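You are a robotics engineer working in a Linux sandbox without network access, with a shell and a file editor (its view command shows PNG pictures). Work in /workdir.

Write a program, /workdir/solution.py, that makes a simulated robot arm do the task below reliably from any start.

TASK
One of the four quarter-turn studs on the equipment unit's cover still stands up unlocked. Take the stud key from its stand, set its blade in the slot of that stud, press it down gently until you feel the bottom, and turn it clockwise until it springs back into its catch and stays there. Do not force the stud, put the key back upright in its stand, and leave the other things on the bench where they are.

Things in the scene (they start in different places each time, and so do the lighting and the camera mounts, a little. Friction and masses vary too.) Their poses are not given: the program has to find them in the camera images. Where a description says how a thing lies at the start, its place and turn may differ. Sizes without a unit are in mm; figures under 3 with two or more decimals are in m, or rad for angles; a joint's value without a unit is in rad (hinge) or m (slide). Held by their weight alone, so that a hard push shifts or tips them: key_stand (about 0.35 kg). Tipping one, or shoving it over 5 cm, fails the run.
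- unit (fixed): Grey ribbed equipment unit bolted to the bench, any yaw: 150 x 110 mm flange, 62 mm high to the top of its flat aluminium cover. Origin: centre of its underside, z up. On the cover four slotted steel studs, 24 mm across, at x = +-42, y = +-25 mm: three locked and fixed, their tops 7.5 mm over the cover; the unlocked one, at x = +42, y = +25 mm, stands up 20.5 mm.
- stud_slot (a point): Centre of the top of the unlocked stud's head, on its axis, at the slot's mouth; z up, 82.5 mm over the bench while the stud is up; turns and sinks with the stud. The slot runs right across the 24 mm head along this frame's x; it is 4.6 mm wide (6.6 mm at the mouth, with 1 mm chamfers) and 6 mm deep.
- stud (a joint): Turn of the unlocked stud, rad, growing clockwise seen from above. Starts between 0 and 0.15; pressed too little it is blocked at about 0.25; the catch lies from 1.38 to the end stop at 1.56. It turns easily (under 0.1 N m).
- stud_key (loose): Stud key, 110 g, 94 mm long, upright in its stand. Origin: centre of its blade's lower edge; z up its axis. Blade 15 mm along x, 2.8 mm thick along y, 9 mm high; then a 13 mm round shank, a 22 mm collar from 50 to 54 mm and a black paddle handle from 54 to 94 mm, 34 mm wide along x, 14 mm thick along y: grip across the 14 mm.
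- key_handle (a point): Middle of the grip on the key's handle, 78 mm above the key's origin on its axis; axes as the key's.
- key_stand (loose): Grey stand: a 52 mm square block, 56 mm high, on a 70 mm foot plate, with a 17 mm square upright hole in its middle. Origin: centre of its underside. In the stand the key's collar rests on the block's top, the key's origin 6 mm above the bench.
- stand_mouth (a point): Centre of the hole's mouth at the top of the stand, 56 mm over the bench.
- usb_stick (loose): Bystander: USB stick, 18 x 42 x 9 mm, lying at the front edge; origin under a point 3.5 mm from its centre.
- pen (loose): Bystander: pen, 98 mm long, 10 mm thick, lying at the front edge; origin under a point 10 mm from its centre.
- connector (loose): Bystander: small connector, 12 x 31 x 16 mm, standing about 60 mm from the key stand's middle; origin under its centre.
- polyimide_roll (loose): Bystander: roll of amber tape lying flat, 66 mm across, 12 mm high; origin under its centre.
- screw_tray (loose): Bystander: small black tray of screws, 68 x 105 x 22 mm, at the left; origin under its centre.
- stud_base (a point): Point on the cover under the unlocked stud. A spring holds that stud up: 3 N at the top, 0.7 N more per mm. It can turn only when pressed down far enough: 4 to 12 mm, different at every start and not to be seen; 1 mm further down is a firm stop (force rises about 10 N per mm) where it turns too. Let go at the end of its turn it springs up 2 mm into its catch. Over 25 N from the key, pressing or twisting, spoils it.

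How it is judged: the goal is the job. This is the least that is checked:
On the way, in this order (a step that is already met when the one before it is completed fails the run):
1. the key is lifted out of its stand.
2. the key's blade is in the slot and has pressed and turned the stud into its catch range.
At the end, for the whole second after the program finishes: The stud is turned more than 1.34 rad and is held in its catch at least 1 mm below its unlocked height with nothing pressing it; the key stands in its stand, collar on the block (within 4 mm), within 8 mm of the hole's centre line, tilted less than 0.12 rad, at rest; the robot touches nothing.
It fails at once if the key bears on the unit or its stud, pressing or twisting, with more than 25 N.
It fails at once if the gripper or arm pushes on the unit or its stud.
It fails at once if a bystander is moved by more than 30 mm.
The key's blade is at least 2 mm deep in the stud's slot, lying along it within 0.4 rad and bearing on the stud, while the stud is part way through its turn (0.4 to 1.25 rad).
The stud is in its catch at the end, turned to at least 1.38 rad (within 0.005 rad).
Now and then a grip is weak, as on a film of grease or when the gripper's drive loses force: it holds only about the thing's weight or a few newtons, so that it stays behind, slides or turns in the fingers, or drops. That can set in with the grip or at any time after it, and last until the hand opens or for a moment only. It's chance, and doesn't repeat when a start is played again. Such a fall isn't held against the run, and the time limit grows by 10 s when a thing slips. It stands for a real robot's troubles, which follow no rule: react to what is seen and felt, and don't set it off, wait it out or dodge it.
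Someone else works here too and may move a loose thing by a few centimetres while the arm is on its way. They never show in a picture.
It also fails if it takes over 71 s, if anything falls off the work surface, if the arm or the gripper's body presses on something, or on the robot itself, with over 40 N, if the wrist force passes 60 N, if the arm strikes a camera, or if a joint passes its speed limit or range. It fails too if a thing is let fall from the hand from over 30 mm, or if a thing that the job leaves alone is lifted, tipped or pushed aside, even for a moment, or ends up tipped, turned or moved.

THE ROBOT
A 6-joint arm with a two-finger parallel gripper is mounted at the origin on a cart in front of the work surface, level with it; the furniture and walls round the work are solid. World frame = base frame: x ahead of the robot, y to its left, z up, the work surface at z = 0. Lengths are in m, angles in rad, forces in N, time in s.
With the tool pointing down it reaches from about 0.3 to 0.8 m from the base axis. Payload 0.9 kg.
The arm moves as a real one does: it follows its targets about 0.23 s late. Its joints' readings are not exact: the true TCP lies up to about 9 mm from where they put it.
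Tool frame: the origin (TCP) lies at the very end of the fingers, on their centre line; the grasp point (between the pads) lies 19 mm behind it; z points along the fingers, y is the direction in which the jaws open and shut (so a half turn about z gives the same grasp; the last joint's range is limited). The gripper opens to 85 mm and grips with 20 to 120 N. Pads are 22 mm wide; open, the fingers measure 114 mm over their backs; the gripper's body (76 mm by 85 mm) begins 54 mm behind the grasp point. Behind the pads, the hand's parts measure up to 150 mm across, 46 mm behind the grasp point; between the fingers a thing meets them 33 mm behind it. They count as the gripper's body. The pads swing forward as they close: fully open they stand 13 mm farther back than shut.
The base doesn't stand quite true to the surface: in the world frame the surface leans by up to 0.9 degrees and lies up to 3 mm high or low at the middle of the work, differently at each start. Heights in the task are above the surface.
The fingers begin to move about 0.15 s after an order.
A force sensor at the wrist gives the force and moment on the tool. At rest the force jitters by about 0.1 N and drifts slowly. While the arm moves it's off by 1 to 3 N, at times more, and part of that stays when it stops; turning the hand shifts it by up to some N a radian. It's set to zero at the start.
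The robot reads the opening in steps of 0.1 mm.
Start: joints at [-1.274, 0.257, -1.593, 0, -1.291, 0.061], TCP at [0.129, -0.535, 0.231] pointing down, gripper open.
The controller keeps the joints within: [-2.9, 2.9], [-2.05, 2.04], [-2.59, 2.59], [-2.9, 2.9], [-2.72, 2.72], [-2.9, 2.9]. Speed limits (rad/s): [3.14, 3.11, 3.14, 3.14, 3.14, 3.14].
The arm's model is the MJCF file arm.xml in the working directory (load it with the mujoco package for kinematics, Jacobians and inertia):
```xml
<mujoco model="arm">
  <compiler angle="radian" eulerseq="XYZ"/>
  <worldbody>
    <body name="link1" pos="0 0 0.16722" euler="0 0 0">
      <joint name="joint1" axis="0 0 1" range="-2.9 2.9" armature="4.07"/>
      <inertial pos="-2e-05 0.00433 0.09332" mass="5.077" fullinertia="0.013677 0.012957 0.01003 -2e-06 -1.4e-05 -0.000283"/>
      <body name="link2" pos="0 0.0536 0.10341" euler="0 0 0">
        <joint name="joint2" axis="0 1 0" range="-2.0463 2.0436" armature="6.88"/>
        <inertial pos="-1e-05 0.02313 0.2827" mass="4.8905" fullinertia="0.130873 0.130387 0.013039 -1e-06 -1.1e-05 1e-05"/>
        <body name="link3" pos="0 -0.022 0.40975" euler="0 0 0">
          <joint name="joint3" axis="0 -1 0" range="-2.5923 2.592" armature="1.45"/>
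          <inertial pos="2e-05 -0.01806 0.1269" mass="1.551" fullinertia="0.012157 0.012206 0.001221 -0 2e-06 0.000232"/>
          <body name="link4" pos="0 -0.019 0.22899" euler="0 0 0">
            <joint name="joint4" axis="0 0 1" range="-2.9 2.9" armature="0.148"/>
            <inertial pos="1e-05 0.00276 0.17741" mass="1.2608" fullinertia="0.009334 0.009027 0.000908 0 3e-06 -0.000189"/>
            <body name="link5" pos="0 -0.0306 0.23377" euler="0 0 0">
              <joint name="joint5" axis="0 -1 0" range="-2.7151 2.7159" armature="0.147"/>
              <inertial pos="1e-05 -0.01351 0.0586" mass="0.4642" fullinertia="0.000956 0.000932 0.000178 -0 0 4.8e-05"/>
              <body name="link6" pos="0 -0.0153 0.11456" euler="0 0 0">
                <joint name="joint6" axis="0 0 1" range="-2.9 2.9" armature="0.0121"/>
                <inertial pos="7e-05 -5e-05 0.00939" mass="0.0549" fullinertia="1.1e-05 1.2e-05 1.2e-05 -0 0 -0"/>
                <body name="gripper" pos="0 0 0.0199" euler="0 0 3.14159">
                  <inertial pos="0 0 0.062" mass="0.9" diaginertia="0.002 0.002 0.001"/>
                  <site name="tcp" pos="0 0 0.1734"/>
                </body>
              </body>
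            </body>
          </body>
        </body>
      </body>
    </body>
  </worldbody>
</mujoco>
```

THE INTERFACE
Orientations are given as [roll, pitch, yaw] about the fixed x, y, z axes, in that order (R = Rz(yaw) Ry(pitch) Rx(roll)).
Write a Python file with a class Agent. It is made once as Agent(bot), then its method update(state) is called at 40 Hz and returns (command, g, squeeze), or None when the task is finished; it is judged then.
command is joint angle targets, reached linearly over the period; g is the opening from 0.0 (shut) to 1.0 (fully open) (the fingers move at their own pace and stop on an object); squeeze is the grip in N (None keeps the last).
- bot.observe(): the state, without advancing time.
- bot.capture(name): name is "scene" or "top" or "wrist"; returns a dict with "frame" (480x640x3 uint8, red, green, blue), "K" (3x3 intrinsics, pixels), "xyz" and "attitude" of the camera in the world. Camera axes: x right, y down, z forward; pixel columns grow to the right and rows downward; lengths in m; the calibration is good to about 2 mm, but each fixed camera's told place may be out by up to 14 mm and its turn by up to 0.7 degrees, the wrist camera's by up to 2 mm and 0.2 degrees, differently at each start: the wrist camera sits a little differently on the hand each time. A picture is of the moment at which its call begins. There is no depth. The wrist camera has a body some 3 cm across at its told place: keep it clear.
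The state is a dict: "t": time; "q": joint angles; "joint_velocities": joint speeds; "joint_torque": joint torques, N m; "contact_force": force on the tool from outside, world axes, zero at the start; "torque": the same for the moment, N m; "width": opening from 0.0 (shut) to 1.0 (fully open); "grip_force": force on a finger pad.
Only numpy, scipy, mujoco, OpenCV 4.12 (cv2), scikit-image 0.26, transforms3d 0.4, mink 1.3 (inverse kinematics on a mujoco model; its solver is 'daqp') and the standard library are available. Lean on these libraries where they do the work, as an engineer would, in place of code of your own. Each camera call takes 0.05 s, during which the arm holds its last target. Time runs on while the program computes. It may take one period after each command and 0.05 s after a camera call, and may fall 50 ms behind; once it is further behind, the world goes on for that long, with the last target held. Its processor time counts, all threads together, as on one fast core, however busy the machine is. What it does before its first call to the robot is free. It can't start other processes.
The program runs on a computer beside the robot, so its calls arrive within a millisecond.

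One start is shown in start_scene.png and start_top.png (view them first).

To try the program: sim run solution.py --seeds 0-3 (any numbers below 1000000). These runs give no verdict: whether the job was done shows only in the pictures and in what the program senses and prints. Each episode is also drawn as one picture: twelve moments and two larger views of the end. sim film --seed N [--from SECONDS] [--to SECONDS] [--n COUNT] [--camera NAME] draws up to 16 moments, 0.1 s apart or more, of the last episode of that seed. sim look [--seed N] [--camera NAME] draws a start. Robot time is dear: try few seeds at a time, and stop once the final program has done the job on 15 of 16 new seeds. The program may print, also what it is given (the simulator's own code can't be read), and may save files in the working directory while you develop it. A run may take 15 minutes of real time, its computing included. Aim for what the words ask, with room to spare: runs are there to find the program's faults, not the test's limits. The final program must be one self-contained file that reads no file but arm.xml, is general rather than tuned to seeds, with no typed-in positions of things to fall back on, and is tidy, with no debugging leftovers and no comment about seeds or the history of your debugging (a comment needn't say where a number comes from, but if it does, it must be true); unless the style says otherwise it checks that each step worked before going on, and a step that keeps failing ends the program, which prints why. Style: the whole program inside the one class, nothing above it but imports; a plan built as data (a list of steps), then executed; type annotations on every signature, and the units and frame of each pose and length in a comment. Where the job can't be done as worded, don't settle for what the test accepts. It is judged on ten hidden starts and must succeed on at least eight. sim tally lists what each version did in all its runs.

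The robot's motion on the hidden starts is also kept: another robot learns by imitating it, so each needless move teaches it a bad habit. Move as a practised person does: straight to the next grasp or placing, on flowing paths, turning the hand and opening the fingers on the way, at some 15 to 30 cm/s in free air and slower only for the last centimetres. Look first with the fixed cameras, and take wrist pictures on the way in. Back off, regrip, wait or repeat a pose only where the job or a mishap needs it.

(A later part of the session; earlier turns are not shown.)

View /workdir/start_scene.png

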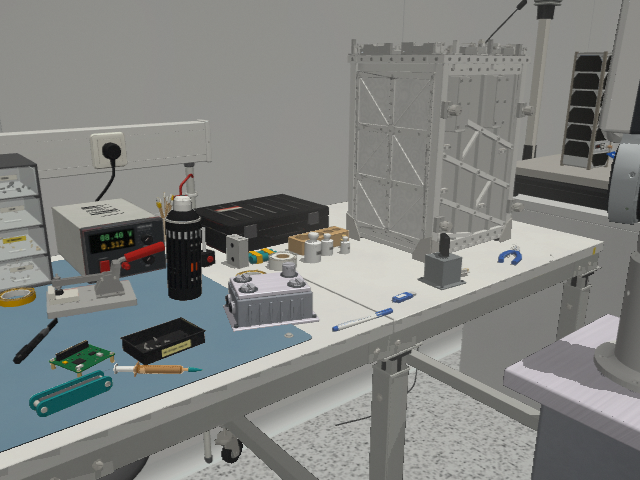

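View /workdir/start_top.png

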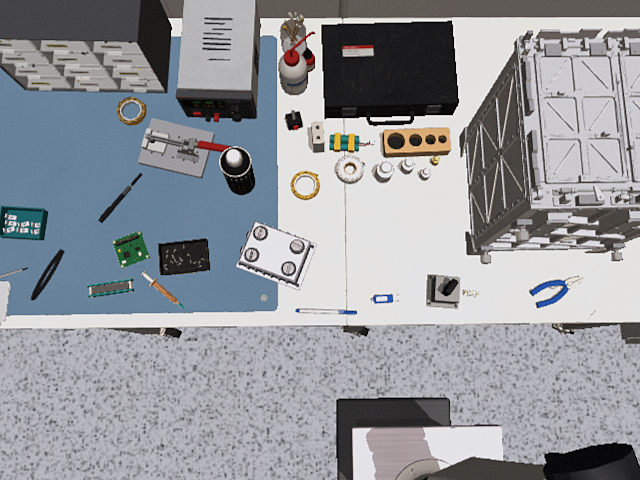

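```bash
cd /workdir/dev; cat > off.py <<'E'
from show import *
import os; os.chdir('/workdir')
from solution import Agent
class FB:
    def observe(s): return s.c['st']
    def capture(s,n): return s.c
def agent(c):
    b=FB(); b.c=c; return Agent(b)
def view(a,c):
    a.bot.c=c; a._sense(c['st']); a.camera_shift=c['vars']['camera_shift']; return a._capture(c['name'])
def draw(a,view,parts,pose,f=3,n=110,c=None):
    o=a._outline(view,parts,pose); uv=view.project(o[:,:3])
    if c is None: c=uv.mean(0).round() if len(uv) else np.array([320,240.])
    c=np.array(c,float)
    im=cv2.getRectSubPix(view.grey,(2*n+1,2*n+1),tuple(c)); im=(255*(im/im.max())**.6).astype(np.uint8)
    im=cv2.cvtColor(cv2.resize(im,None,fx=f,fy=f,interpolation=cv2.INTER_CUBIC),cv2.COLOR_GRAY2RGB)
    for p in ((uv-c+n+.5)*f).astype(int):
        if (p>=0).all() and (p<im.shape[0]-1).all(): im[p[1]:p[1]+2,p[0]:p[0]+2]=(255,0,0)
    return im
E
cat > t5.py <<'E'
from off import *
D=[]
for tag in ('9913','5437'):
    log,sh=load(tag); a=agent(sh[0])
    for c in sh:
        if c['name']=='wrist' and 'held' in c['vars'] and c['st']['width']<.25:
            v=a._in_hand(view(a,c)); v.hidden[282:305,200:268]=0; D.append((v,c['vars']['held']))
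def parts(x):
    L,W,r,rz=x*1e-3
    h=np.vstack([a._prism(L-2*rz*(1-np.sin(t)),W-2*rz*(1-np.sin(t)),[.054+rz*(1-np.cos(t)),.094-rz*(1-np.cos(t))],max(r-rz*(1-np.sin(t)),1e-4)) for t in (0,.5,1.0,1.571)])
    return [(h,1)]+a.key_parts[1:]
from scipy.optimize import minimize
def cost(x): return -np.mean([a._fit(v,parts(x[:4])[:1],h+[0,x[4]*1e-3,0,0,0,0],[1e-4,1e-5,1e-4,1e-4,1e-4,1e-4],(3,2))[1] for v,h in D[:3]])
x0=np.array([34,14,3,2,0.]); r=minimize(cost,x0,method='Nelder-Mead',options=dict(maxfev=200,initial_simplex=x0+np.vstack([np.zeros(5),np.eye(5)*.8]))); print(r.x,r.fun)
ims=[]
for x in (r.x[:4],np.array([34,14,3,3.]),np.array([34,14,4,2.])):
  P=parts(x); print(x)
  for v,h in D:
    h=h+[0,r.x[4]*1e-3,0,0,0,0]
    p,q=a._fit(v,P[:1],h,[.005,1e-4,.008,1e-4,.08,1e-4],(6,4,3,2,2)); p2,q2=a._fit(v,P,p,[.005,1e-4,.008,1e-4,.08,1e-4],(3,2,2)); print(((p-h)[[0,1,2,4]]*1e3).round(1),round(q,2),((p2-h)[[0,1,2,4]]*1e3).round(1),round(q2,2))
    if len(ims)<12: ims.append(draw(a,v,P,p2,5,42,(265,272)))
save('a',np.vstack([np.hstack(ims[i:i+4]) for i in (0,4,8)]))
E
python t5.py
```

View /workdir/pics/a.png

```text
[34.2893 14.0186  3.1868  1.8514  0.2903] -0.8398167020225563
[34.2893 14.0186  3.1868  1.8514]
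[ 0.  -0.   0.2  1. ] 0.83 [-0.6  0.   0.1  9.7] 0.71
[-0.1  0.  -0.1  1.8] 0.84 [-0.2  0.  -0.1  2.2] 0.68
[-0.2 -0.  -0.   2.4] 0.84 [-0.4  0.  -0.2  5.5] 0.69
[-1.1 -0.  -6.5  3.1] 0.75 [-0.8  0.  -6.4 -0.9] 0.59
[-1.3 -0.  -6.8  6.2] 0.74 [-2.2  0.  -7.2 18.5] 0.61
[-1.4 -0.  -6.8  6.9] 0.76 [-1.   0.  -6.7  2. ] 0.57
[  4.    0.   -1.9 -55.4] 0.8 [  3.9   0.   -2.  -54.8] 0.63
[  2.9   0.   -3.2 -43.5] 0.83 [  2.4   0.   -3.4 -37.1] 0.6
[  2.9   0.   -3.1 -43.9] 0.84 [  3.1   0.   -3.  -46.5] 0.61
[  2.9   0.   -3.2 -44.3] 0.86 [  2.7   0.   -3.2 -41.9] 0.67
[  2.9   0.   -3.3 -44.5] 0.83 [  3.2   0.   -3.  -48.5] 0.61
[  2.9   0.   -3.2 -44.3] 0.86 [  3.1   0.   -3.  -47.1] 0.66
[34. 14.  3.  3.]
[ 0.1 -0.  -1.1  0.3] 0.83 [-1.1  0.  -1.5 17.1] 0.65
[-0.  -0.  -1.4  1.2] 0.84 [-0.4  0.  -1.4  6.5] 0.65
[-0.1 -0.  -1.3  2.3] 0.84 [-0.6  0.  -1.5  8.5] 0.65
[-0.9 -0.  -7.9  0.9] 0.78 [-1.1  0.  -8.   3.3] 0.55
[-1.3 -0.  -8.1  6.3] 0.74 [-2.   0.  -8.3 15.2] 0.57
[-1.4 -0.  -8.3  7.8] 0.78 [-1.2  0.  -8.3  5. ] 0.56
[  3.9   0.   -3.3 -52.8] 0.79 [  3.7   0.   -3.2 -48. ] 0.58
[  2.8   0.   -4.4 -40.7] 0.81 [  3.6   0.   -4.1 -51.6] 0.56
[  3.1   0.   -4.3 -45.8] 0.84 [  3.2   0.   -4.3 -46.3] 0.57
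[  3.    0.   -4.4 -44.1] 0.84 [  3.3   0.   -4.3 -48.2] 0.61
[  2.9   0.   -4.5 -42.4] 0.83 [  2.7   0.   -4.6 -39.5] 0.56
[  2.9   0.   -4.5 -42. ] 0.84 [  3.1   0.   -4.2 -45.5] 0.61
[34. 14.  4.  2.]
[ 0.5 -0.   1.4  4.5] 0.78 [-0.4 -0.   1.1 17.6] 0.68
[ 0.2 -0.   0.9  7.7] 0.79 [ 0.  -0.   0.8  9.2] 0.67
[ 0.2 -0.   1.   7.5] 0.79 [-0.3 -0.   0.9 14.1] 0.67
[-0.6 -0.  -5.3  7.8] 0.74 [-0.5 -0.  -5.2  5.4] 0.59
[-1.4 -0.  -6.  17. ] 0.73 [-2.1 -0.  -6.2 26.9] 0.63
[-1.1 -0.  -5.7 13.2] 0.76 [-0.6 -0.  -5.6  7.2] 0.57
[  4.   -0.   -1.1 -46.1] 0.78 [  4.1  -0.   -0.9 -46.5] 0.61
[  3.2  -0.   -2.1 -37.9] 0.83 [  2.6  -0.   -2.2 -28.7] 0.61
[  3.3  -0.   -2.1 -39.1] 0.85 [  3.4  -0.   -1.8 -39.7] 0.61
[  3.4  -0.   -2.  -41.2] 0.83 [  2.8   0.   -2.2 -32.9] 0.67
[  3.2  -0.   -2.2 -38.3] 0.84 [  3.4  -0.   -2.1 -41.1] 0.62
[  3.3  -0.   -2.1 -39.2] 0.84 [  3.2   0.   -2.1 -38.7] 0.67
```

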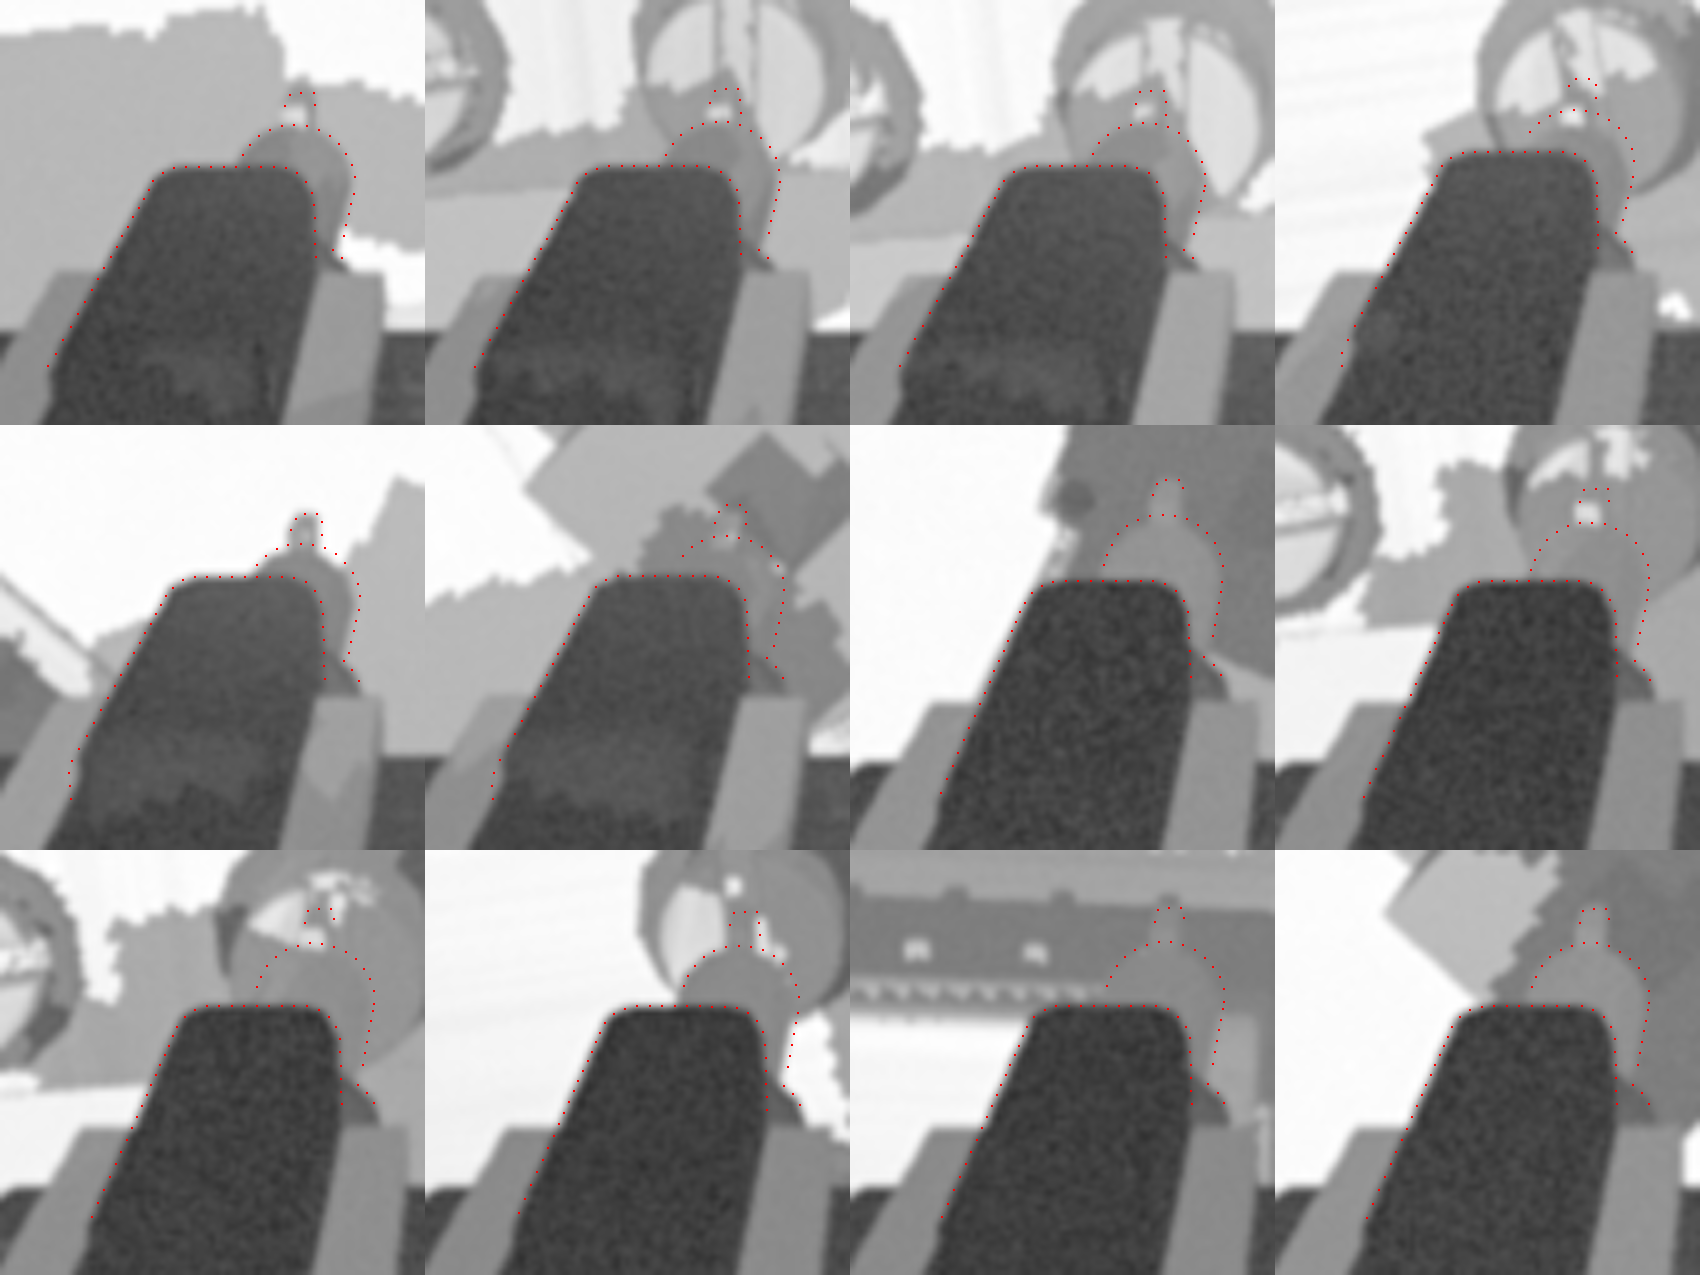

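```bash
cd /workdir; python - <<'E'
s=open('solution.py').read()
a=s.index('    PERIOD = 0.025'); b=s.index('    # ---- shapes')
new='''    PERIOD = 0.025
    LEAD = 0.13
    LAG = 0.10
    STICTION = np.array([1.6, 3.0, 2.8, 0.0, 2.2, 0.0]) * 1e-3
    SWING_RADIUS = 0.37
    SQUEEZE = 80.0
    JAW_SPAN = 0.085
    MOUTH_HEIGHT = 0.056
    COVER_HEIGHT = 0.062
    STUD = np.array([0.042, 0.025, 0.0205])
    SLOT_DEPTH = 0.006
    KEY_SUNK = 0.050
    KEY_REACH = 0.058
    SPRING_RATE = 700.0
    TRIES = 4

    class Mishap(Exception):
        def __init__(self, reason: str, resume: str) -> None:
            super().__init__(reason)
            self.resume = resume

    @dataclass
    class Step:
        name: str
        action: Callable[[], Iterator[None]]

    @dataclass
    class Leg:
        start: float
        duration: float
        ramp: float
        shift: np.ndarray

    @dataclass
    class View:
        grey: np.ndarray
        hidden: np.ndarray
        K: np.ndarray
        pos: np.ndarray
        rot: np.ndarray

        def project(self, points: np.ndarray) -> np.ndarray:
            local = (points - self.pos) @ self.rot
            return local[:, :2] / local[:, 2:] * self.K[0, 0] + self.K[:2, 2]

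    def __init__(self, bot: Any) -> None:
        cv2.setNumThreads(1)
        self.bot = bot
        self.plan = [
            self.Step("survey", self._survey),
            self.Step("reach key", self._reach_key),
            self.Step("grip key", self._grip_key),
            self.Step("lift key", self._lift_key),
            self.Step("seat blade", self._seat_blade),
            self.Step("press", self._press),
            self.Step("turn", self._turn),
            self.Step("let stud catch", self._let_catch),
            self.Step("carry back", self._carry_back),
            self.Step("sink key", self._sink_key),
            self.Step("withdraw", self._withdraw),
        ]
        self.run = self._execute()
        model = mujoco.MjModel.from_xml_path("arm.xml")
        self.planned, self.measured = mink.Configuration(model), mink.Configuration(model)
        self.tcp_task = mink.FrameTask("tcp", "site", 1.0, 0.3)
        self._build_shapes()
        self.opening = 1.0
        self.tool = np.zeros(6)
        self.camera_shift = np.zeros(3)
        self.legs: list[Agent.Leg] = []
        self.ahead = 0.0
        self.wrenches: list[np.ndarray] = []
        self.holding = self.locked = self.unit_sighted = False
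        self.misses = 0
        self.heading = np.zeros(6)
        self._sense(bot.observe())
        self.planned.update(self.state["q"])
        self.base = self.hand.copy()
        self.last_time, self.last_target = self.t, self.planned.q

    def update(self, state: dict[str, Any]) -> tuple[np.ndarray, float, float] | None:
        self._sense(state)
        self.ahead = 0.0
        if next(self.run, True):
            return None
        return self._command(self.bot.observe()["t"] + self.PERIOD + self.ahead), self.opening, self.SQUEEZE

    def _execute(self) -> Iterator[None]:
        names = [step.name for step in self.plan]
        failures: Counter[str] = Counter()
        index = 0
        while index < len(self.plan):
            step = self.step = self.plan[index]
            try:
                for _ in step.action():
                    yield
                    if self.holding and self._gap() < 0.007:
                        self.holding = False
                        self._halt()
                        raise self.Mishap("the key has left the fingers", "reach key")
                index += 1
            except self.Mishap as mishap:
                print(f"{self.t:.1f} s, {step.name}: {mishap}")
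                failures[step.name] += 1
                if failures[step.name] == self.TRIES:
                    print(f"Giving up: '{step.name}' keeps failing.")
                    return
                index = names.index(mishap.resume)
        print("The stud is locked and the key is back in its stand.")

    # ---- steps
    def _survey(self) -> Iterator[None]:
        top, scene, wrist = self._capture("top"), self._capture("scene"), self._capture("wrist")
        self._go([self.SWING_RADIUS, 0, 0.24, 0, 0, -0.2], 0.28, 0.7)
        yield
        self._calibrate_wrist(wrist)
        yield from self._spot_key(top)
        yield from self._spot_unit(top, scene)

    def _reach_key(self) -> Iterator[None]:
        self.opening = 0.5
        self._retool(np.zeros(6))
        self._go(self._grasp_pose(0.11), 0.25, 0.7)
        yield from self._home_in(self._sight_key, self._grasp_pose, 0.11, 0.6, False)
        self._go(self._grasp_pose(0.05), 0.13, 0.5)
        if not (yield from self._home_in(self._sight_key, self._grasp_pose, 0.05, 0.4, True)):
            raise self.Mishap("the key is not seen in its stand", "reach key")

    def _grip_key(self) -> Iterator[None]:
        self._go(self._grasp_pose(0.0), 0.1, 0.4)
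        yield from self._until_left(0.17)
        if not (yield from self._close_on_key()):
            raise self.Mishap("the fingers did not close on the handle", "reach key")
        self._retool(self.held)

    def _lift_key(self) -> Iterator[None]:
        self._go(np.r_[self._goal()[:2], self.stand[2] + 0.055, self._goal()[3:]], 0.16, 0.45)
        while self._tip()[2] < self.stand[2] - self.KEY_SUNK + 0.015:
            yield
        slip = self._sight_held((yield from self._glance()))
        if slip > 0.003 or self._grip_weak():
            self._halt(0.3)
            raise self.Mishap("the key slips in the fingers", "sink key")

    def _seat_blade(self) -> Iterator[None]:
        self._choose_slot_yaw()
        self._go(self._slot_pose(0.035), 0.22, 0.55)
        yield from self._home_in(self._sight_stud, self._slot_pose, 0.035, 0.7, False)
        self._go(self._slot_pose(0.010), 0.06, 0.4)
        if not (yield from self._home_in(self._sight_stud, self._slot_pose, 0.010, 0.3, True)):
            raise self.Mishap("the stud is not seen", "seat blade")
        if abs(self.held[0]) > 0.0045 or abs(self.held[4]) > 0.08 or self.held[2] < -self.KEY_REACH - 0.015:
            raise self.Mishap("the key sits askew in the fingers", "carry back")
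        self._go(self._slot_pose(0.0), 0.022, 0.3)
        self._go(self._slot_pose(-self.SLOT_DEPTH - 0.010), 0.012, 0.3)
        mouth = self._slot_pose(0.0)[2]
        while self._tip()[2] > mouth + 0.003:
            yield
        self.unloaded = self._wrench(8)
        while self._push() < 2.0 and self._left() > 0:
            yield
        self.touch = self._tip()[2]
        print("touch", (self._tip() - self._slot_pose(0)) * 1e3)
        if self._push() < 2.0 or self.touch > mouth - 0.0025:
            self._halt()
            self._go(self._slot_pose(0.02), 0.08, 0.3)
            raise self.Mishap("the blade missed the slot", "seat blade")

    def _press(self) -> Iterator[None]:
        self._halt(0.0)
        self._go(self._goal() - [0, 0, 0.021, 0, 0, 0], 0.006, 0.02)
        excess = []
        while self._left() > 0:
            depth, push = self.touch - self._tip()[2], self._push()
            excess.append(push - self.SPRING_RATE * depth)
            if push > 16 or push > 7.5 and len(excess) > 12 and excess[-1] - np.median(excess[-24:-4]) > 2.0:
                print("bottom", round(depth * 1e3, 1), round(push, 1))
                self._halt(self.LAG + 0.05)
                return
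            yield
        self._go(self._slot_pose(0.02), 0.08, 0.3)
        raise self.Mishap("no bottom was felt", "seat blade")

    def _turn(self) -> Iterator[None]:
        zero = self.slot_yaw + 0.075
        start = self._wrench(8)[5]
        for angle, spin in ((0.40, 0.55), (1.48, 1.1), (1.64, 0.25)):
            self._go(np.r_[self._goal()[:5], zero - angle], 0.1, 0.25, spin)
        while self._left() > -self.LAG:
            angle, twist = zero - self._tip()[5], self._wrench(2)[5]
            if angle > 1.5 and twist - np.median([w[5] for w in self.wrenches[-12:-3]]) > 0.03:
                print("end stop", angle)
                self._halt(self.LAG + 0.05)
                return
            if twist - start > 0.13 + 0.03 * angle:
                self._halt(self.LAG + 0.1)
                yield from self._wait(0.2)
                if angle > 1.5:
                    return
                raise self.Mishap("the stud resists turning", "press")
            yield

    def _let_catch(self) -> Iterator[None]:
        bottom = self._tip()[2]
        loaded = self._push()
        slip = self._sight_held((yield from self._glance()))
        regrip = slip > 0.0025 or self._grip_weak()
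        self._go(self._goal() + [0, 0, 0.016, 0, 0, 0.06], 0.012, 0.15)
        while self._push() > 1.8 and self._left() > 0:
            yield
        rise = self._tip()[2] - bottom
        self.locked = rise < 0.0046
        print("rise", round(rise * 1e3, 1), round(loaded, 1), "slip", round(slip * 1e3, 1))
        if regrip or self._grip_weak():
            print(f"{self.t:.1f} s: the grip is weak; taking a fresh one while the key stands in the slot")
            self._halt(self.LAG + 0.05)
            self.holding, self.opening = False, 0.27
            self.key = np.r_[self._tip()[:3], 0, 0, self._goal()[5]]
            yield from self._wait(0.25)
            self._retool(np.zeros(6))
            self._go(self.key + [0, 0, self.KEY_REACH, 0, 0, 0], 0.05, 0.2)
            yield from self._until_left(0.1)
            if not (yield from self._close_on_key()):
                raise self.Mishap("the fingers did not close on the handle", "reach key")
            self._retool(np.r_[0, self.held[1:3], 0, 0, 0])
        self._halt(0.0)
        self._go(np.r_[self._goal()[:2], self._slot_pose(0.03)[2], self._goal()[3:]], 0.12, 0.4)
        if not self.locked:
            raise self.Mishap("the stud came up again", "seat blade")

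    def _carry_back(self) -> Iterator[None]:
        self._retool(self.held)
        self.stow_yaw = self._wrap(self.stand[5] + np.pi / 4, max(self._goal()[5] - np.pi / 4, -1.0), np.pi / 2)
        self._go(self._mouth_pose(0.055), 0.22, 0.45)
        yield from self._home_in(self._sight_stand, self._mouth_pose, 0.055, 0.6, False)
        self._go(self._mouth_pose(0.012), 0.1, 0.4)
        if not (yield from self._home_in(self._sight_stand, self._mouth_pose, 0.012, 0.35, True)):
            raise self.Mishap("the stand is not seen", "carry back")
        self._go(self._mouth_pose(-0.014), 0.035, 0.3)
        while self._tip()[2] > self.stand[2] + 0.005:
            yield
        self.unloaded = self._wrench(6)
        while self._tip()[2] > self.stand[2] - 0.006:
            if self._push() > 6:
                break
            yield

    def _sink_key(self) -> Iterator[None]:
        seat = self.stand[2] - self.KEY_SUNK
        self.unloaded = self.unloaded if self.locked else self._wrench(8)
        if self._goal()[2] > seat + 0.008:
            self._go(np.r_[self._goal()[:2], seat + 0.007, self._goal()[3:]], 0.065, 0.3)
        self._go(np.r_[self._goal()[:2], seat - 0.008, self._goal()[3:]], 0.015, 0.3)
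        while self._push() < 5 and self._left() > 0:
            yield
        self._halt()
        print("seated", (self._tip()[:3] - self.stand[:3]) * 1e3)
        if self._tip()[2] > seat + 0.025:
            self.misses += 1
            self._go(np.r_[self._goal()[:2], self.stand[2] + 0.03, self._goal()[3:]], 0.1, 0.3)
            raise self.Mishap("the key caught on the stand's mouth", "carry back")
        self.holding, self.opening = False, 0.4
        self.key = np.r_[self._goal()[:2], seat, 0, 0, self._goal()[5]]
        yield from self._wait(0.2)
        self._retool(np.zeros(6))
        if not self.locked:
            raise self.Mishap("taking a fresh grip", "grip key")

    def _withdraw(self) -> Iterator[None]:
        self._go(self._grasp_pose(0.07), 0.15, 0.4)
        yield from self._until_left(0.1)
        if not (yield from self._sight_key()):
            raise self.Mishap("the key is not seen in its stand", "withdraw")

    def _home_in(self, sight: Callable[[], Generator[None, None, bool]], target: Callable[[float], np.ndarray], height: float, early: float, settle: bool) -> Generator[None, None, bool]:
        for _ in range(4 if settle else 1):
            yield from self._until_left(early)
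            if (yield from sight()):
                shift = target(height) - self._goal()
                self._steer(target(height))
                if np.linalg.norm(shift[:3]) < 0.004 and abs(shift[5]) < 0.1:
                    return True
                early = 0.15
            elif settle:
                yield from self._wait(0.15)
        return False

    def _close_on_key(self) -> Generator[None, None, bool]:
        self.opening = 0.0
        deadline = self.t + 0.9
        while self.t < deadline and (self._gap() > 0.0145 or self.state["grip_force"] < 1) or self._left() > -0.05:
            yield
        yield
        if not 0.011 < self._gap() < 0.017:
            return False
        expected = self._pose(self._frame(self.hand).inverse() @ self._frame(self.key)) * [1, 0, 1, 0, 0, 0]
        view = self._hand_view((yield from self._glance()))
        seen, quality = self._fit(view, self.key_parts[:1], expected, [0.002, 0.0005, 0.001, 1e-4, 0.01, 1e-4], (5, 3, 2, 2))
        print("grip", expected * 1e3, seen * 1e3, round(quality, 2))
        self.held = self.seen = seen
        self.held = np.r_[seen[:2], expected[2], 0, seen[4], 0]
        self.holding = True
        return True

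    # ---- poses
    def _grasp_pose(self, height: float) -> np.ndarray:
        return np.r_[self.key[:2], self.key[2] + self.KEY_REACH + height, 0, 0, self.key[5]]

    def _choose_slot_yaw(self) -> None:
        self.slot_yaw = self._wrap(self.unit[5] - 0.075, np.arctan2(self.unit[1], self.unit[0]) - 1.0, np.pi)
        self._retool(np.r_[0, self.held[1:3], 0, 0, 0])

    def _slot_pose(self, height: float) -> np.ndarray:
        x, y, z = self._place(self.unit, self.STUD)
        return np.array([x, y, z + height, 0, 0, self.slot_yaw])

    def _mouth_pose(self, height: float) -> np.ndarray:
        nudge = 0.0025 * (0, 0, 1, -1)[self.misses % 4] * np.array([np.cos(self.stow_yaw), np.sin(self.stow_yaw)])
        return np.r_[self.stand[:2] + nudge, self.stand[2] + height, 0, 0, self.stow_yaw]

    # ---- motion
    def _command(self, t: float) -> np.ndarray:
        self.tcp_task.set_target(self._frame(self._reference(t)) @ self._frame(self.tool).inverse() @ self._frame([0, 0, 0, np.pi, 0, 0]))
        before = self.planned.q
        for _ in range(3):
            self.planned.integrate_inplace(mink.solve_ik(self.planned, [self.tcp_task], 1.0, "daqp", 1e-8), 1.0)
        moved = self.planned.q - before
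        self.heading += np.clip((np.sign(moved) - self.heading) * (1 - np.exp(-np.abs(moved) / 2e-4)), -0.6, 0.6)
        target = self.planned.q + self.STICTION * self.heading
        rate = (target - self.last_target) / max(t - self.last_time, self.PERIOD)
        self.last_time, self.last_target = t, target
        return target + self.LEAD * rate

    def _reference(self, t: float) -> np.ndarray:
        pose = self.base.copy()
        for leg in self.legs:
            u = (t - leg.start - np.array([0, leg.duration])) / leg.ramp
            c = np.clip(u, 0, 1)
            area = c**3 - c**4 / 2 + np.maximum(u - 1, 0)
            pose += leg.shift * (area[0] - area[1]) * leg.ramp / leg.duration
        return pose

    def _goal(self) -> np.ndarray:
        return self.base + sum(leg.shift for leg in self.legs)

    def _left(self) -> float:
        return max((leg.start + leg.duration + leg.ramp for leg in self.legs), default=0.0) - self.t

    def _go(self, goal: Sequence[float], speed: float, ramp: float, spin: float = 1.5) -> None:
        shift = goal - self._goal()
        duration = max(np.linalg.norm(shift[:3]) / speed, np.abs(shift[3:]).max() / spin, 0.05)
        start = max([self.t] + [leg.start + leg.duration + (leg.ramp - ramp) / 2 for leg in self.legs])
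        self.legs.append(self.Leg(start, duration, ramp, shift))

    def _steer(self, goal: np.ndarray) -> None:
        shift = goal - self._goal()
        duration = max(np.linalg.norm(shift[:3]) / 0.1, np.abs(shift[3:]).max() / 1.2, self._left() - 0.4, 0.05)
        self.legs.append(self.Leg(self.t, duration, 0.3, shift))

    def _halt(self, rewind: float = LAG) -> None:
        self.base, self.legs = self._reference(self.t - rewind), []

    def _retool(self, tool: np.ndarray) -> None:
        now = self._reference(self.t)
        self.base += self._pose(self._frame(now) @ self._frame(self.tool).inverse() @ self._frame(tool), now[5]) - now
        self.tool = tool

    def _until_left(self, seconds: float) -> Iterator[None]:
        while self._left() > seconds:
            yield

    def _wait(self, seconds: float) -> Iterator[None]:
        end = self.t + seconds
        while self.t < end:
            yield

    # ---- sensing
    def _sense(self, state: dict[str, Any]) -> None:
        self.state, self.t = state, state["t"]
        self.measured.update(state["q"])
        tcp = self.measured.get_transform_frame_to_world("tcp", "site")
        self.hand = self._pose(tcp @ self._frame([0, 0, 0, np.pi, 0, 0]), state["q"][0] - state["q"][5])
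        self.wrenches.append(np.r_[state["contact_force"], state["torque"]])

    def _wrench(self, samples: int) -> np.ndarray:
        return np.mean(self.wrenches[-samples:], axis=0)

    def _push(self) -> float:
        return self._wrench(2)[2] - self.unloaded[2]

    def _gap(self) -> float:
        return self.state["width"] * self.JAW_SPAN

    def _grip_weak(self) -> bool:
        return self.state["grip_force"] < self.SQUEEZE / 2

    def _tip(self) -> np.ndarray:
        return self._pose(self._frame(self.hand) @ self._frame(self.tool), self.hand[5])

    def _capture(self, name: str) -> View:
        shot = self.bot.capture(name)
        grey = cv2.GaussianBlur(cv2.cvtColor(shot["frame"], cv2.COLOR_RGB2GRAY).astype(np.float32), (0, 0), 0.7)
        hidden = np.ones(grey.shape, np.uint8)
        hidden[3:282 if name == "wrist" else -3, 3:-3] = 0
        pos = np.array(shot["xyz"], float)
        if name == "wrist":
            self.hand_at_shot = self._frame(self.hand)
            pos += self.hand_at_shot.rotation().apply(self.camera_shift)
        return self.View(grey, hidden, np.array(shot["K"], float), pos, Rotation.from_euler("xyz", shot["attitude"]).as_matrix())

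    def _glance(self) -> Generator[None, None, View]:
        self.ahead = self.PERIOD
        yield
        view = self._capture("wrist")
        self.t = self.bot.observe()["t"]
        return view

    def _hand_view(self, view: View) -> View:
        hand = self.hand_at_shot.inverse()
        hidden = view.hidden.copy()
        hidden[282:300, 200:268] = 0
        return self.View(view.grey, hidden, view.K, hand.apply(view.pos), hand.rotation().as_matrix() @ view.rot)

    def _calibrate_wrist(self, view: View) -> None:
        view = self._hand_view(view)
        view.hidden[:] = 1
        view.hidden[270:340, 20:440] = view.hidden[340:368, 110:390] = view.hidden[368:400, 110:300] = 0
        pose, quality = self._fit(view, self.pad_parts, np.zeros(6), [0.0015] * 3 + [1e-4] * 3, (8, 5, 3, 2))
        print("pads", pose[:3] * 1e3, round(quality, 2))
        if quality > 0.5:
            self.camera_shift = -pose[:3]

    def _spot_key(self, top: View) -> Iterator[None]:
        found = []
        for guess in (yield from self._search(top, self.stand_plates, np.array([0.52, 0.15, self.MOUTH_HEIGHT]), (0.18, 0.35), np.arange(0, np.pi / 2, 0.16), 4)):
            yield
            stand, quality = self._fit(top, self.handle_room + self.stand_parts, guess, [0.003, 0.003, 1e-4, 1e-4, 1e-4, 0.1], (2, 2))
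            key, key_quality = self._fit_handle(top, stand, (2, 2))
            found.append((quality + key_quality, stand, key))
        quality, self.stand, self.key = found[np.argmax([f[0] for f in found])]
        self.key[5] = self._wrap(self.key[5], -1.0, np.pi)
        print("spot key", [round(f[0], 2) for f in found], self.key * 1e3)

    def _fit_handle(self, view: View, stand: np.ndarray, reaches: Sequence[int]) -> tuple[np.ndarray, float]:
        guesses = [np.r_[stand[:2], stand[2] - self.KEY_SUNK, 0, 0, yaw] for yaw in np.arange(0, np.pi, 0.26)]
        guess = guesses[np.argmax([self._support(view, self.key_parts[:1], g, reaches[0]) for g in guesses])]
        return self._fit(view, self.key_parts[:1], guess, [0.002, 0.002, 2e-4, 1e-4, 1e-4, 0.2], reaches)

    def _spot_unit(self, top: View, scene: View) -> Iterator[None]:
        guess, = yield from self._search(top, self.washers, np.array([0.52, 0.15, self.COVER_HEIGHT]), (0.18, 0.35), np.arange(0, np.pi, 0.1), 1)
        yield
        unit, quality = self._fit(top, self.unit_parts[5:], guess, [0.003, 0.003, 1e-4, 1e-4, 1e-4, 0.1], (2, 2))
        gx, gy = (cv2.Sobel(np.log(scene.grey + 20), -1, *axis) for axis in ((1, 0), (0, 1)))
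        size = np.hypot(gx, gy) + 0.4
        shifts = np.mgrid[-24:25, -24:25].reshape(2, -1).T
        ways = [unit, unit + [0, 0, 0, 0, 0, np.pi]]
        scores = []
        for way in ways:
            yield
            marks = self._outline(scene, self.unit_parts, way)
            u, v = np.clip(scene.project(marks[:, :3]).round().astype(int) + shifts[:, None], 0, [639, 479]).transpose(2, 0, 1)
            across = (gx[v, u] * marks[:, 3] + gy[v, u] * marks[:, 4]) / size[v, u]
            best = shifts[np.where(marks[:, 5] == 0, np.abs(across), across * marks[:, 5]).mean(1).argmax()]
            moved = way + np.r_[scene.rot[:, :2] @ best * ((way[:3] - scene.pos) @ scene.rot[:, 2]) / scene.K[0, 0], 0, 0, 0]
            scores.append(self._fit(scene, self.unit_parts, moved, [0.003, 0.003, 0.003, 0.01, 0.01, 0.03], (2, 2))[1])
        self.unit, self.way_margin = ways[np.argmax(scores)], np.ptp(scores)
        print("spot unit", round(quality, 2), round(self.way_margin, 2), self.unit * 1e3)

    def _find_stand(self, view: View, parts: list[Part]) -> Generator[None, None, tuple[np.ndarray, float]]:
        spread = [0.005, 0.005, 0.004, 0.01, 0.01, 0.1]
        fits = [self._fit(view, parts, self.stand * [1, 1, 1, 0, 0, 1], spread)]
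        if fits[0][1] < 0.55:
            for guess in (yield from self._search(view, self.stand_plates, self.stand[:3], (0.08, 0.08), np.arange(0, np.pi / 2, 0.13), 2)):
                yield
                fits.append(self._fit(view, parts, guess, spread))
        print("  %.2f stand" % self.t, [round(f[1], 2) for f in fits], end=" ")
        return fits[np.argmax([f[1] for f in fits])]

    def _sight_key(self) -> Generator[None, None, bool]:
        view = yield from self._glance()
        stand, quality = yield from self._find_stand(view, self.handle_room + self.stand_parts)
        key, key_quality = self._fit_handle(view, stand, (5, 3, 2))
        print(stand * 1e3, "key", key * 1e3, round(key_quality, 2))
        if min(quality, key_quality) < 0.35:
            return False
        key[5] = self._wrap(key[5], np.clip(self.key[5] - np.pi / 2, -1.6, -0.6), np.pi)
        self.stand, self.key = stand, key
        return True

    def _sight_stand(self) -> Generator[None, None, bool]:
        view = yield from self._glance()
        self._sight_held(view)
        self._retool(self.held)
        stand, quality = yield from self._find_stand(view, self.hole + self.stand_parts)
        print(stand * 1e3)
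        if quality < 0.35:
            return False
        self.stand = stand
        self.stow_yaw = self._wrap(stand[5] + np.pi / 4, self.stow_yaw - np.pi / 4, np.pi / 2)
        return True

    def _sight_held(self, view: View) -> float:
        local, handle = self._hand_view(view), self.key_parts[:1]
        spread = [0.005, 1e-5, 0.008, 1e-5, 0.08, 1e-5]
        seen, quality = self._fit(local, handle, self.seen, spread, (6, 4, 3, 2, 2))
        if quality < 0.6:
            guesses = [np.array([-0.077 * np.sin(tilt), self.seen[1], 0.019 - slide - 0.077 * np.cos(tilt), 0, tilt, 0])
                       for slide in np.arange(-0.005, 0.03, 0.008) for tilt in np.arange(-0.6, 0.61, 0.12)]
            guess = guesses[np.argmax([self._support(local, handle, g, 6) for g in guesses])]
            other, other_quality = self._fit(local, handle, guess, spread, (6, 4, 3, 2, 2))
            if other_quality > quality + 0.1:
                seen, quality = other, other_quality
        change = seen - self.seen
        slip = float(np.linalg.norm(change[:3]))
        print("  %.2f held" % self.t, change[[0, 2, 4]] * 1e3, round(quality, 2))
        if quality < 0.5 or slip < 0.0015:
            slip = 0.0
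        else:
            self.seen, self.held = seen, self.held + change
        for corners, _ in self.key_parts:
            hull = cv2.convexHull(local.project(self._place(self.held, corners)).round().astype(np.int32))
            cv2.fillConvexPoly(view.hidden, hull, 1)
            cv2.polylines(view.hidden, [hull], True, 1, 7)
        return slip

    def _sight_stud(self) -> Generator[None, None, bool]:
        view = yield from self._glance()
        self._sight_held(view)
        self._retool(np.r_[0, self.held[1:3], 0, 0, 0])
        spread = [0.005, 0.005, 0.004, 0.01, 0.01, 0.05]
        fits = [self._fit(view, self.unit_parts, self.unit * [1, 1, 1, 0, 0, 1], spread)] if self.unit_sighted else []
        if not fits or fits[0][1] < 0.45:
            for guess in (yield from self._search(view, self.washers, self.unit[:3], (0.035, 0.035), self.unit[5] + np.array([-0.05, 0, 0.05]), 2)):
                yield
                fits.append(self._fit(view, self.unit_parts, guess, spread))
        unit, quality = fits[np.argmax([f[1] for f in fits])]
        yield
        other, other_quality = self._fit(view, self.unit_parts, unit * [1, 1, 1, 0, 0, 1] + [0, 0, 0, 0, 0, np.pi], spread, (3, 2))
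        print("  %.2f unit" % self.t, unit * 1e3, self._place(unit, self.STUD) * 1e3, [round(f[1], 2) for f in fits], round(other_quality, 2))
        if max(quality, other_quality) < 0.3:
            return False
        self.way_margin += quality - other_quality
        self.unit = unit if self.way_margin > 0 else other
        self.way_margin, self.unit_sighted = abs(self.way_margin), True
        self.slot_yaw = self._wrap(self.unit[5] - 0.075, self.slot_yaw - np.pi / 2, np.pi)
        return True

'''
s=s[:a]+new+s[b:]
s=s.replace("self.key_parts = [(self._prism(0.034, 0.014, [0.054, 0.094], 0.003), 1),","""handle = np.vstack([self._prism(0.0342 - 2 * inset, 0.014 - 2 * inset, [0.054 + rise, 0.094 - 2 * rise], 0.0032 - inset)
                            for inset, rise in 0.0019 * (1 - np.c_[np.sin(np.linspace(0, np.pi / 2, 4)), np.cos(np.linspace(0, np.pi / 2, 4))])])
        self.key_parts = [(handle, 1),""")
a=s.index('    def _search'); b=s.index('    # ---- geometry')
s=s[:a]+'''    def _search(self, view: View, plates: list[Part], centre: np.ndarray, reach: Sequence[float], yaws: np.ndarray, count: int) -> Generator[None, None, list[np.ndarray]]:
        cell = 0.0025
        half = int(max(np.linalg.norm(corners[:, :2], axis=1).max() for corners, _ in plates) / cell) + 2
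        w, h = (fft.next_fast_len(2 * int(r / cell + half), True) for r in reach)
        origin = centre[:2] - np.array([w, h]) / 2 * cell
        layers = []
        for z, contrast in {(corners[0, 2], contrast) for corners, contrast in plates}:
            warp = view.K @ view.rot.T @ np.c_[[cell / 2, 0, 0], [0, cell / 2, 0], np.r_[origin, centre[2] + z] - view.pos]
            flags = cv2.INTER_LINEAR | cv2.WARP_INVERSE_MAP
            flat = cv2.warpPerspective(view.grey, warp, (2 * w, 2 * h), flags=flags, borderMode=cv2.BORDER_REPLICATE)
            flat = np.log(cv2.pyrDown(flat) + 20)
            field = cv2.Sobel(flat, -1, 1, 0) + 1j * cv2.Sobel(flat, -1, 0, 1)
            field *= cv2.warpPerspective(1 - view.hidden, warp, (2 * w, 2 * h), flags=flags)[::2, ::2] / (np.abs(field) + 0.3)
            power = 1 if contrast else 2
            borders = [self._border(corners[:, :2], corners, cell) for corners, _ in plates if corners[0, 2] == z]
            spots, normals = (np.vstack([border[i][:, :2] for border in borders]) @ [1, 1j] for i in (0, 1))
            layers.append((fft.fft2(field**power / (np.abs(field) + 1e-6) ** (power - 1)), spots / cell, normals, power))
        best, best_yaw = np.full((h - 2 * half, w - 2 * half), -np.inf), np.zeros((h - 2 * half, w - 2 * half))
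        for number, yaw in enumerate(yaws):
            if number % (300_000 // (w * h)) == 0:
                yield
            spectrum = 0
            for field, spots, normals, power in layers:
                turned, kernel = spots * np.exp(1j * yaw), np.zeros((h, w), np.complex64)
                kernel[-turned.imag.round().astype(int), -turned.real.round().astype(int)] = (normals * np.exp(1j * yaw)).conj() ** power
                spectrum = spectrum + fft.fft2(kernel) * field
            score = fft.ifft2(spectrum).real[half:-half, half:-half]
            best_yaw[score > best] = yaw
            np.maximum(best, score, out=best)
        poses = []
        for _ in range(count):
            i, j = cv2.minMaxLoc(best)[3]
            poses.append(np.r_[origin + (np.array([i, j]) + half) * cell, centre[2], 0, 0, best_yaw[j, i]])
            cv2.circle(best, (i, j), 4, -1e9, -1)
        return poses

'''+s[b:]
open('solution.py','w').write(s)
E
cd dev; sed -i 's/range(140)/range(110)/' dry.py; python dry.py | tail -9; python -m pyflakes ../solution.py 2>/dev/null; cd ..; dev/go.sh 2-5
```

```text
[ 0.1585 -0.466   0.2315  0.     -0.0014 -1.1897] [-1.1644  0.1068 -1.7682  0.     -1.2651  0.011 ]
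[ 0.188  -0.3985  0.2323 -0.     -0.0016 -1.0463] [-1.0415 -0.0165 -1.8948 -0.     -1.2616 -0.0087]
[ 0.2156 -0.3337  0.2334  0.      0.0027 -0.9108] [-0.8976 -0.1208 -1.9899  0.     -1.2752 -0.0003]
[ 0.244  -0.2701  0.2346 -0.0001  0.0026 -0.7754] [-0.7262 -0.2063 -2.0598  0.     -1.2907  0.0357]
[ 0.2725 -0.2064  0.2359 -0.0002  0.0024 -0.64  ] [-0.5302 -0.2639 -2.1021  0.     -1.3058  0.0962]
[ 0.3011 -0.1425  0.2372 -0.0003  0.0023 -0.5045] [-0.3209 -0.2849 -2.115   0.0001 -1.3137  0.1701]
[ 0.3347 -0.0792  0.238   0.0007 -0.0028 -0.3691] [-0.1157 -0.2593 -2.0921  0.     -1.3018  0.2399]
[ 0.3624 -0.0159  0.2372  0.0006 -0.0019 -0.2468] [ 0.0639 -0.2001 -2.0512  0.     -1.2885  0.3025]
[ 0.3908  0.0386  0.2199  0.0008 -0.0019 -0.2079] [ 0.1944 -0.1046 -2.0125 -0.     -1.2317  0.4032]
seed 2: ran (19.77 s)
  peaks (forces smoothed over 0.04 s; joint_speed as a share of its limit): {'wrist_N': 15.64, 'joint_speed': 0.33}
  printed:
    pads [-0.7 -1.5  0. ] 0.83
    spot key [1.48, 0.84, 0.8, 0.56] [536.2 102.    6.    0.   -0.  496.6]
    spot unit 0.74 0.06 [ 546.9  310.2   62.    -0.    -0.  1565.8]
      3.17 stand [0.34, 0.64, 0.43] [ 528.6  103.7   58.2   -8.9   -8.1 1058. ] key [528.1 103.6   8.2   0.    0.  518.6] 0.7
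      3.83 stand [0.7] [ 527.7  103.5   58.8   -8.   -13.7 1055.8] key [526.9 103.    8.8  -0.   -0.  510.6] 0.82
    grip [  1.7   0.  -55.6  -0.   -0.    0. ] [  1.6   0.2 -55.5  -0.   -2.3   0. ] 0.85
      5.50 held [  1.1   0.2 -16.3] 0.87
      6.67 held [  1.1   0.3 -15.3] 0.88
      6.78 unit [ 535.8  311.6   67.5   -5.8   -2.9 1581.8] [510.2 353.3  88. ] [0.6, 0.22] 0.56
      7.45 held [  1.3   0.5 -18.3] 0.88
      7.47 unit [ 535.8  311.5   68.8   -4.4   -1.7 1580.8] [510.3 353.2  89.3] [0.53] 0.5
    touch [-1.  -0.6 -7.1  2.6  2.2  0.3]
    bottom 10.0 11.9
      13.00 held [  1.    0.3 -15. ] 0.85
    rise 3.6 11.2 slip 0.0
      14.95 held [  0.9   0.2 -13.3] 0.87
      14.95 stand [0.65] [ 527.8  103.7   59.8   -4.6  -13.6 1051.6]
      15.60 held [  1.    0.2 -14.5] 0.87
      15.60 stand [0.7] [ 527.7  103.5   58.8   -8.2  -14.3 1055.8]
    seated [ -1.3  -1.3 -50.2]
      18.48 stand [0.7] [ 527.7  103.6   59.5   -7.7  -12.8 1057. ] key [526.9 101.8   9.5   0.   -0.  261.1] 0.81
    The stud is locked and the key is back in its stand.
    LOG 97e9_19192
seed 3: ran (20.25 s)
  peaks (forces smoothed over 0.04 s; joint_speed as a share of its limit): {'wrist_N': 12.67, 'joint_speed': 0.33}
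  printed:
    pads [ 0.8 -1.3  1.3] 0.83
    spot key [1.28, 0.68, 0.64, 0.58] [ 433.7  111.4    6.    -0.     0.  -251.3]
    spot unit 0.82 0.07 [505.2 285.1  62.    0.   -0.  517.1]
      2.92 stand [0.28, 0.56, 0.27] [ 436.8  125.6   57.6  -18.7   -1.6 1414. ] key [ 436.2  125.9    7.6   -0.     0.  2943.5] 0.6
      3.70 stand [0.54, 0.54, 0.33] [ 436.8  126.7   56.2  -17.7   -8.4 1411.5] key [ 435.6  126.6    6.2   -0.     0.  2893.3] 0.74
    grip [  1.7   0.  -55.8   0.   -0.   -0. ] [  1.4   0.2 -55.8  -0.   -3.2   0. ] 0.75
      5.40 held [  1.9   0.6 -29.3] 0.83
      6.47 held [-0.   0.3  2.1] 0.85
      6.58 unit [506.6 300.4  65.3   0.9 -12.3 523.8] [530.2 343.   86.3] [0.49, 0.15] 0.46
      7.30 held [-0.4 -0.3  4.5] 0.83
      7.33 unit [506.  300.9  65.5   0.8  -0.3 530.2] [529.5 343.7  86.1] [0.48] 0.47
    touch [-1.5 -0.1 -5.4 -0.7  3.6  1.3]
    bottom 6.8 9.6
      12.07 held [ 0.6  0.3 -8.3] 0.81
    rise 3.7 8.3 slip 0.0
      13.80 held [ 0.3 -0.1 -3.9] 0.8
      13.80 stand [0.64] [ 438.2  127.3   56.2  -24.5  -13.  1412.6]
      14.45 held [ 0.1 -0.  -1.6] 0.84
      14.53 stand [0.5, 0.5, 0.12] [ 438.2  126.6   56.4  -19.7   -5.1 1411.6]
    seated [ -1.4  -1.3 -49.4]
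      17.43 stand [0.52, 0.52, 0.36] [ 438.2  126.8   56.4  -17.8   -3.8 1411.3] key [ 437.9  126.4    6.4   -0.    -0.  1977.4] 0.33
    17.4 s, withdraw: the key is not seen in its stand
      17.95 stand [0.53, 0.48, 0.34] [ 438.3  126.7   56.6  -16.1   -6.  1411.7] key [ 438.2  126.3    6.6   -0.    -0.  1967.9] 0.33
    17.9 s, withdraw: the key is not seen in its stand
      18.45 stand [0.53, 0.48, 0.35] [ 438.3  126.7   56.5  -17.1   -6.2 1412.7] key [ 437.6  126.2    6.5   -0.    -0.  2005.5] 0.32
    18.4 s, withdraw: the key is not seen in its stand
      18.95 stand [0.53, 0.48, 0.35] [ 438.2  126.8   56.5  -18.4   -4.5 1411.5] key [ 437.6  126.1    6.5   -0.    -0.  2009.7] 0.35
    18.9 s, withdraw: the key is not seen in its stand
    Giving up: 'withdraw' keeps failing.
    LOG bef5_19189
seed 4: ran (25.7 s)
  peaks (forces smoothed over 0.04 s; joint_speed as a share of its limit): {'wrist_N': 12.5, 'joint_speed': 0.52}
  printed:
    pads [ 1.  -1.3 -1. ] 0.74
    spot key [1.41, 0.74, 0.63, 0.71] [ 602.1   13.1    6.     0.    -0.  -793.1]
    spot unit 0.77 0.08 [ 537.4  310.4   62.     0.     0.  3629.3]
      3.33 stand [0.07, 0.74, 0.45] [ 620.9   12.6   64.1    2.4    5.8 1282.2] key [ 620.9   12.9   14.1   -0.     0.  2352.2] 0.79
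      4.08 stand [0.7] [ 620.8   12.5   64.1   -4.8    4.  1281.6] key [ 620.4   13.    14.1    0.     0.  2362.3] 0.76
    grip [  1.3   0.  -55.3   0.   -0.   -0. ] [  1.    0.3 -55.   -0.   -1.4   0. ] 0.75
      5.78 held [ 0.2  0.2 -4.1] 0.79
    5.8 s, lift key: the key slips in the fingers
    seated [  5.    0.7 -17.4]
    5.9 s, sink key: the key caught on the stand's mouth
      7.35 held [-3.1  1.6 38.9] 0.74
      7.35 stand [0.63] [ 619.4   12.9   65.    -4.4    4.6 1296.8]
      8.00 held [-0.7 -0.4  8.7] 0.77
      8.00 stand [0.67] [ 619.    12.4   64.    -4.1    2.4 1295.2]
    seated [ -1.5  -1.1 -49.2]
    9.9 s, sink key: taking a fresh grip
    grip [ -0.5  -0.  -57.   -0.   -0.   -0. ] [ -2.6   0.4 -56.5  -0.   -0.9   0. ] 0.76
      11.10 held [-1.1  0.1 18.1] 0.78
      12.43 held [-1.1  0.1 17.7] 0.78
      12.53 unit [ 549.3  311.4   70.2   -9.4    0.1 3646.4] [524.7 269.   90.5] [0.53, 0.21] 0.52
      13.22 held [-1.4 -0.4 19.7] 0.79
      13.25 unit [ 549.1  312.6   70.7   -3.6    8.7 3644.7] [524.2 270.3  90.7] [0.56] 0.54
    touch [-1.4  0.1 -6.4 -0.7  3.4  1.8]
    bottom 10.8 12.8
      18.85 held [-1.7 -0.3 25. ] 0.75
    rise 3.5 10.2 slip 1.7
      20.90 held [-0.1  0.   2.8] 0.79
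      20.90 stand [0.66] [ 619.4   13.6   64.5   -0.9   -3.1 1295.2]
      21.57 held [-0.2 -0.   3.7] 0.78
      21.57 stand [0.7] [ 618.9   12.3   63.4   -4.5   -0.3 1294.9]
    seated [ -1.5  -1.1 -49.7]
      24.40 stand [0.7] [ 618.9   12.4   63.6   -7.1    1.1 1295.8] key [617.9  11.3  13.6  -0.   -0.  514.2] 0.76
    The stud is locked and the key is back in its stand.
    LOG 57e6_19214
seed 5: ran (18.85 s)
  peaks (forces smoothed over 0.04 s; joint_speed as a share of its limit): {'wrist_N': 16.07, 'joint_speed': 0.58}
  printed:
    pads [ 2.1 -1.7 -0.4] 0.79
    spot key [1.39, 0.72, 0.74, 0.74] [ 488.1   37.3    6.    -0.    -0.  -786.6]
    spot unit 0.78 0.06 [ 515.5  281.5   62.     0.     0.  3513.9]
      2.92 stand [0.28, 0.62, 0.34] [ 496.1   39.3   58.3   -3.9   -8.3 1266.1] key [ 495.7   39.     8.3   -0.    -0.  2375.9] 0.67
      3.58 stand [0.74] [ 496.1   40.    57.5   -8.   -11.9 1266.5] key [ 495.5   40.     7.5   -0.     0.  2390.3] 0.76
    grip [  1.6   0.  -55.7   0.   -0.   -0. ] [  1.    0.2 -55.4  -0.   -1.5   0. ] 0.76
      5.25 held [  1.1   0.8 -13.6] 0.79
      6.22 held [-0.2  0.1  3.5] 0.77
      6.33 unit [ 519.1  285.    69.7   -9.1    1.5 3529.8] [489.7 245.8  89.9] [0.51, 0.17] 0.51
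      7.00 held [ 0.5  0.8 -5.8] 0.78
      7.03 unit [ 518.5  287.6   68.1    9.7   14.3 3525.6] [488.6 248.8  88.3] [0.56] 0.53
    touch [-1.5  0.1 -7.4 -0.7  3.4  1.5]
    bottom 7.8 10.7
      12.12 held [ 0.2  0.1 -2.6] 0.77
    rise 3.8 10.2 slip 0.0
      14.00 held [-0.1  0.1  1.9] 0.81
      14.00 stand [0.69] [ 496.    40.6   58.2   -6.6  -13.  1265.6]
      14.65 held [-0.   0.2  0.5] 0.8
      14.65 stand [0.7] [ 495.9   39.6   57.9   -9.8  -13.3 1266.5]
    seated [ -1.6  -1.1 -50.5]
      17.55 stand [0.69] [ 495.9   39.6   57.7   -9.8  -13.4 1265.2] key [494.4  37.9   7.7   0.   -0.  470.8] 0.85
    The stud is locked and the key is back in its stand.
    LOG 3c42_19184
seed 2 drawn, picture: /workdir/pics/film_16_2.png
seed 3 drawn, picture: /workdir/pics/film_16_3.png
seed 4 drawn, picture: /workdir/pics/film_16_4.png
seed 5 drawn, picture: /workdir/pics/film_16_5.png
4 run
```

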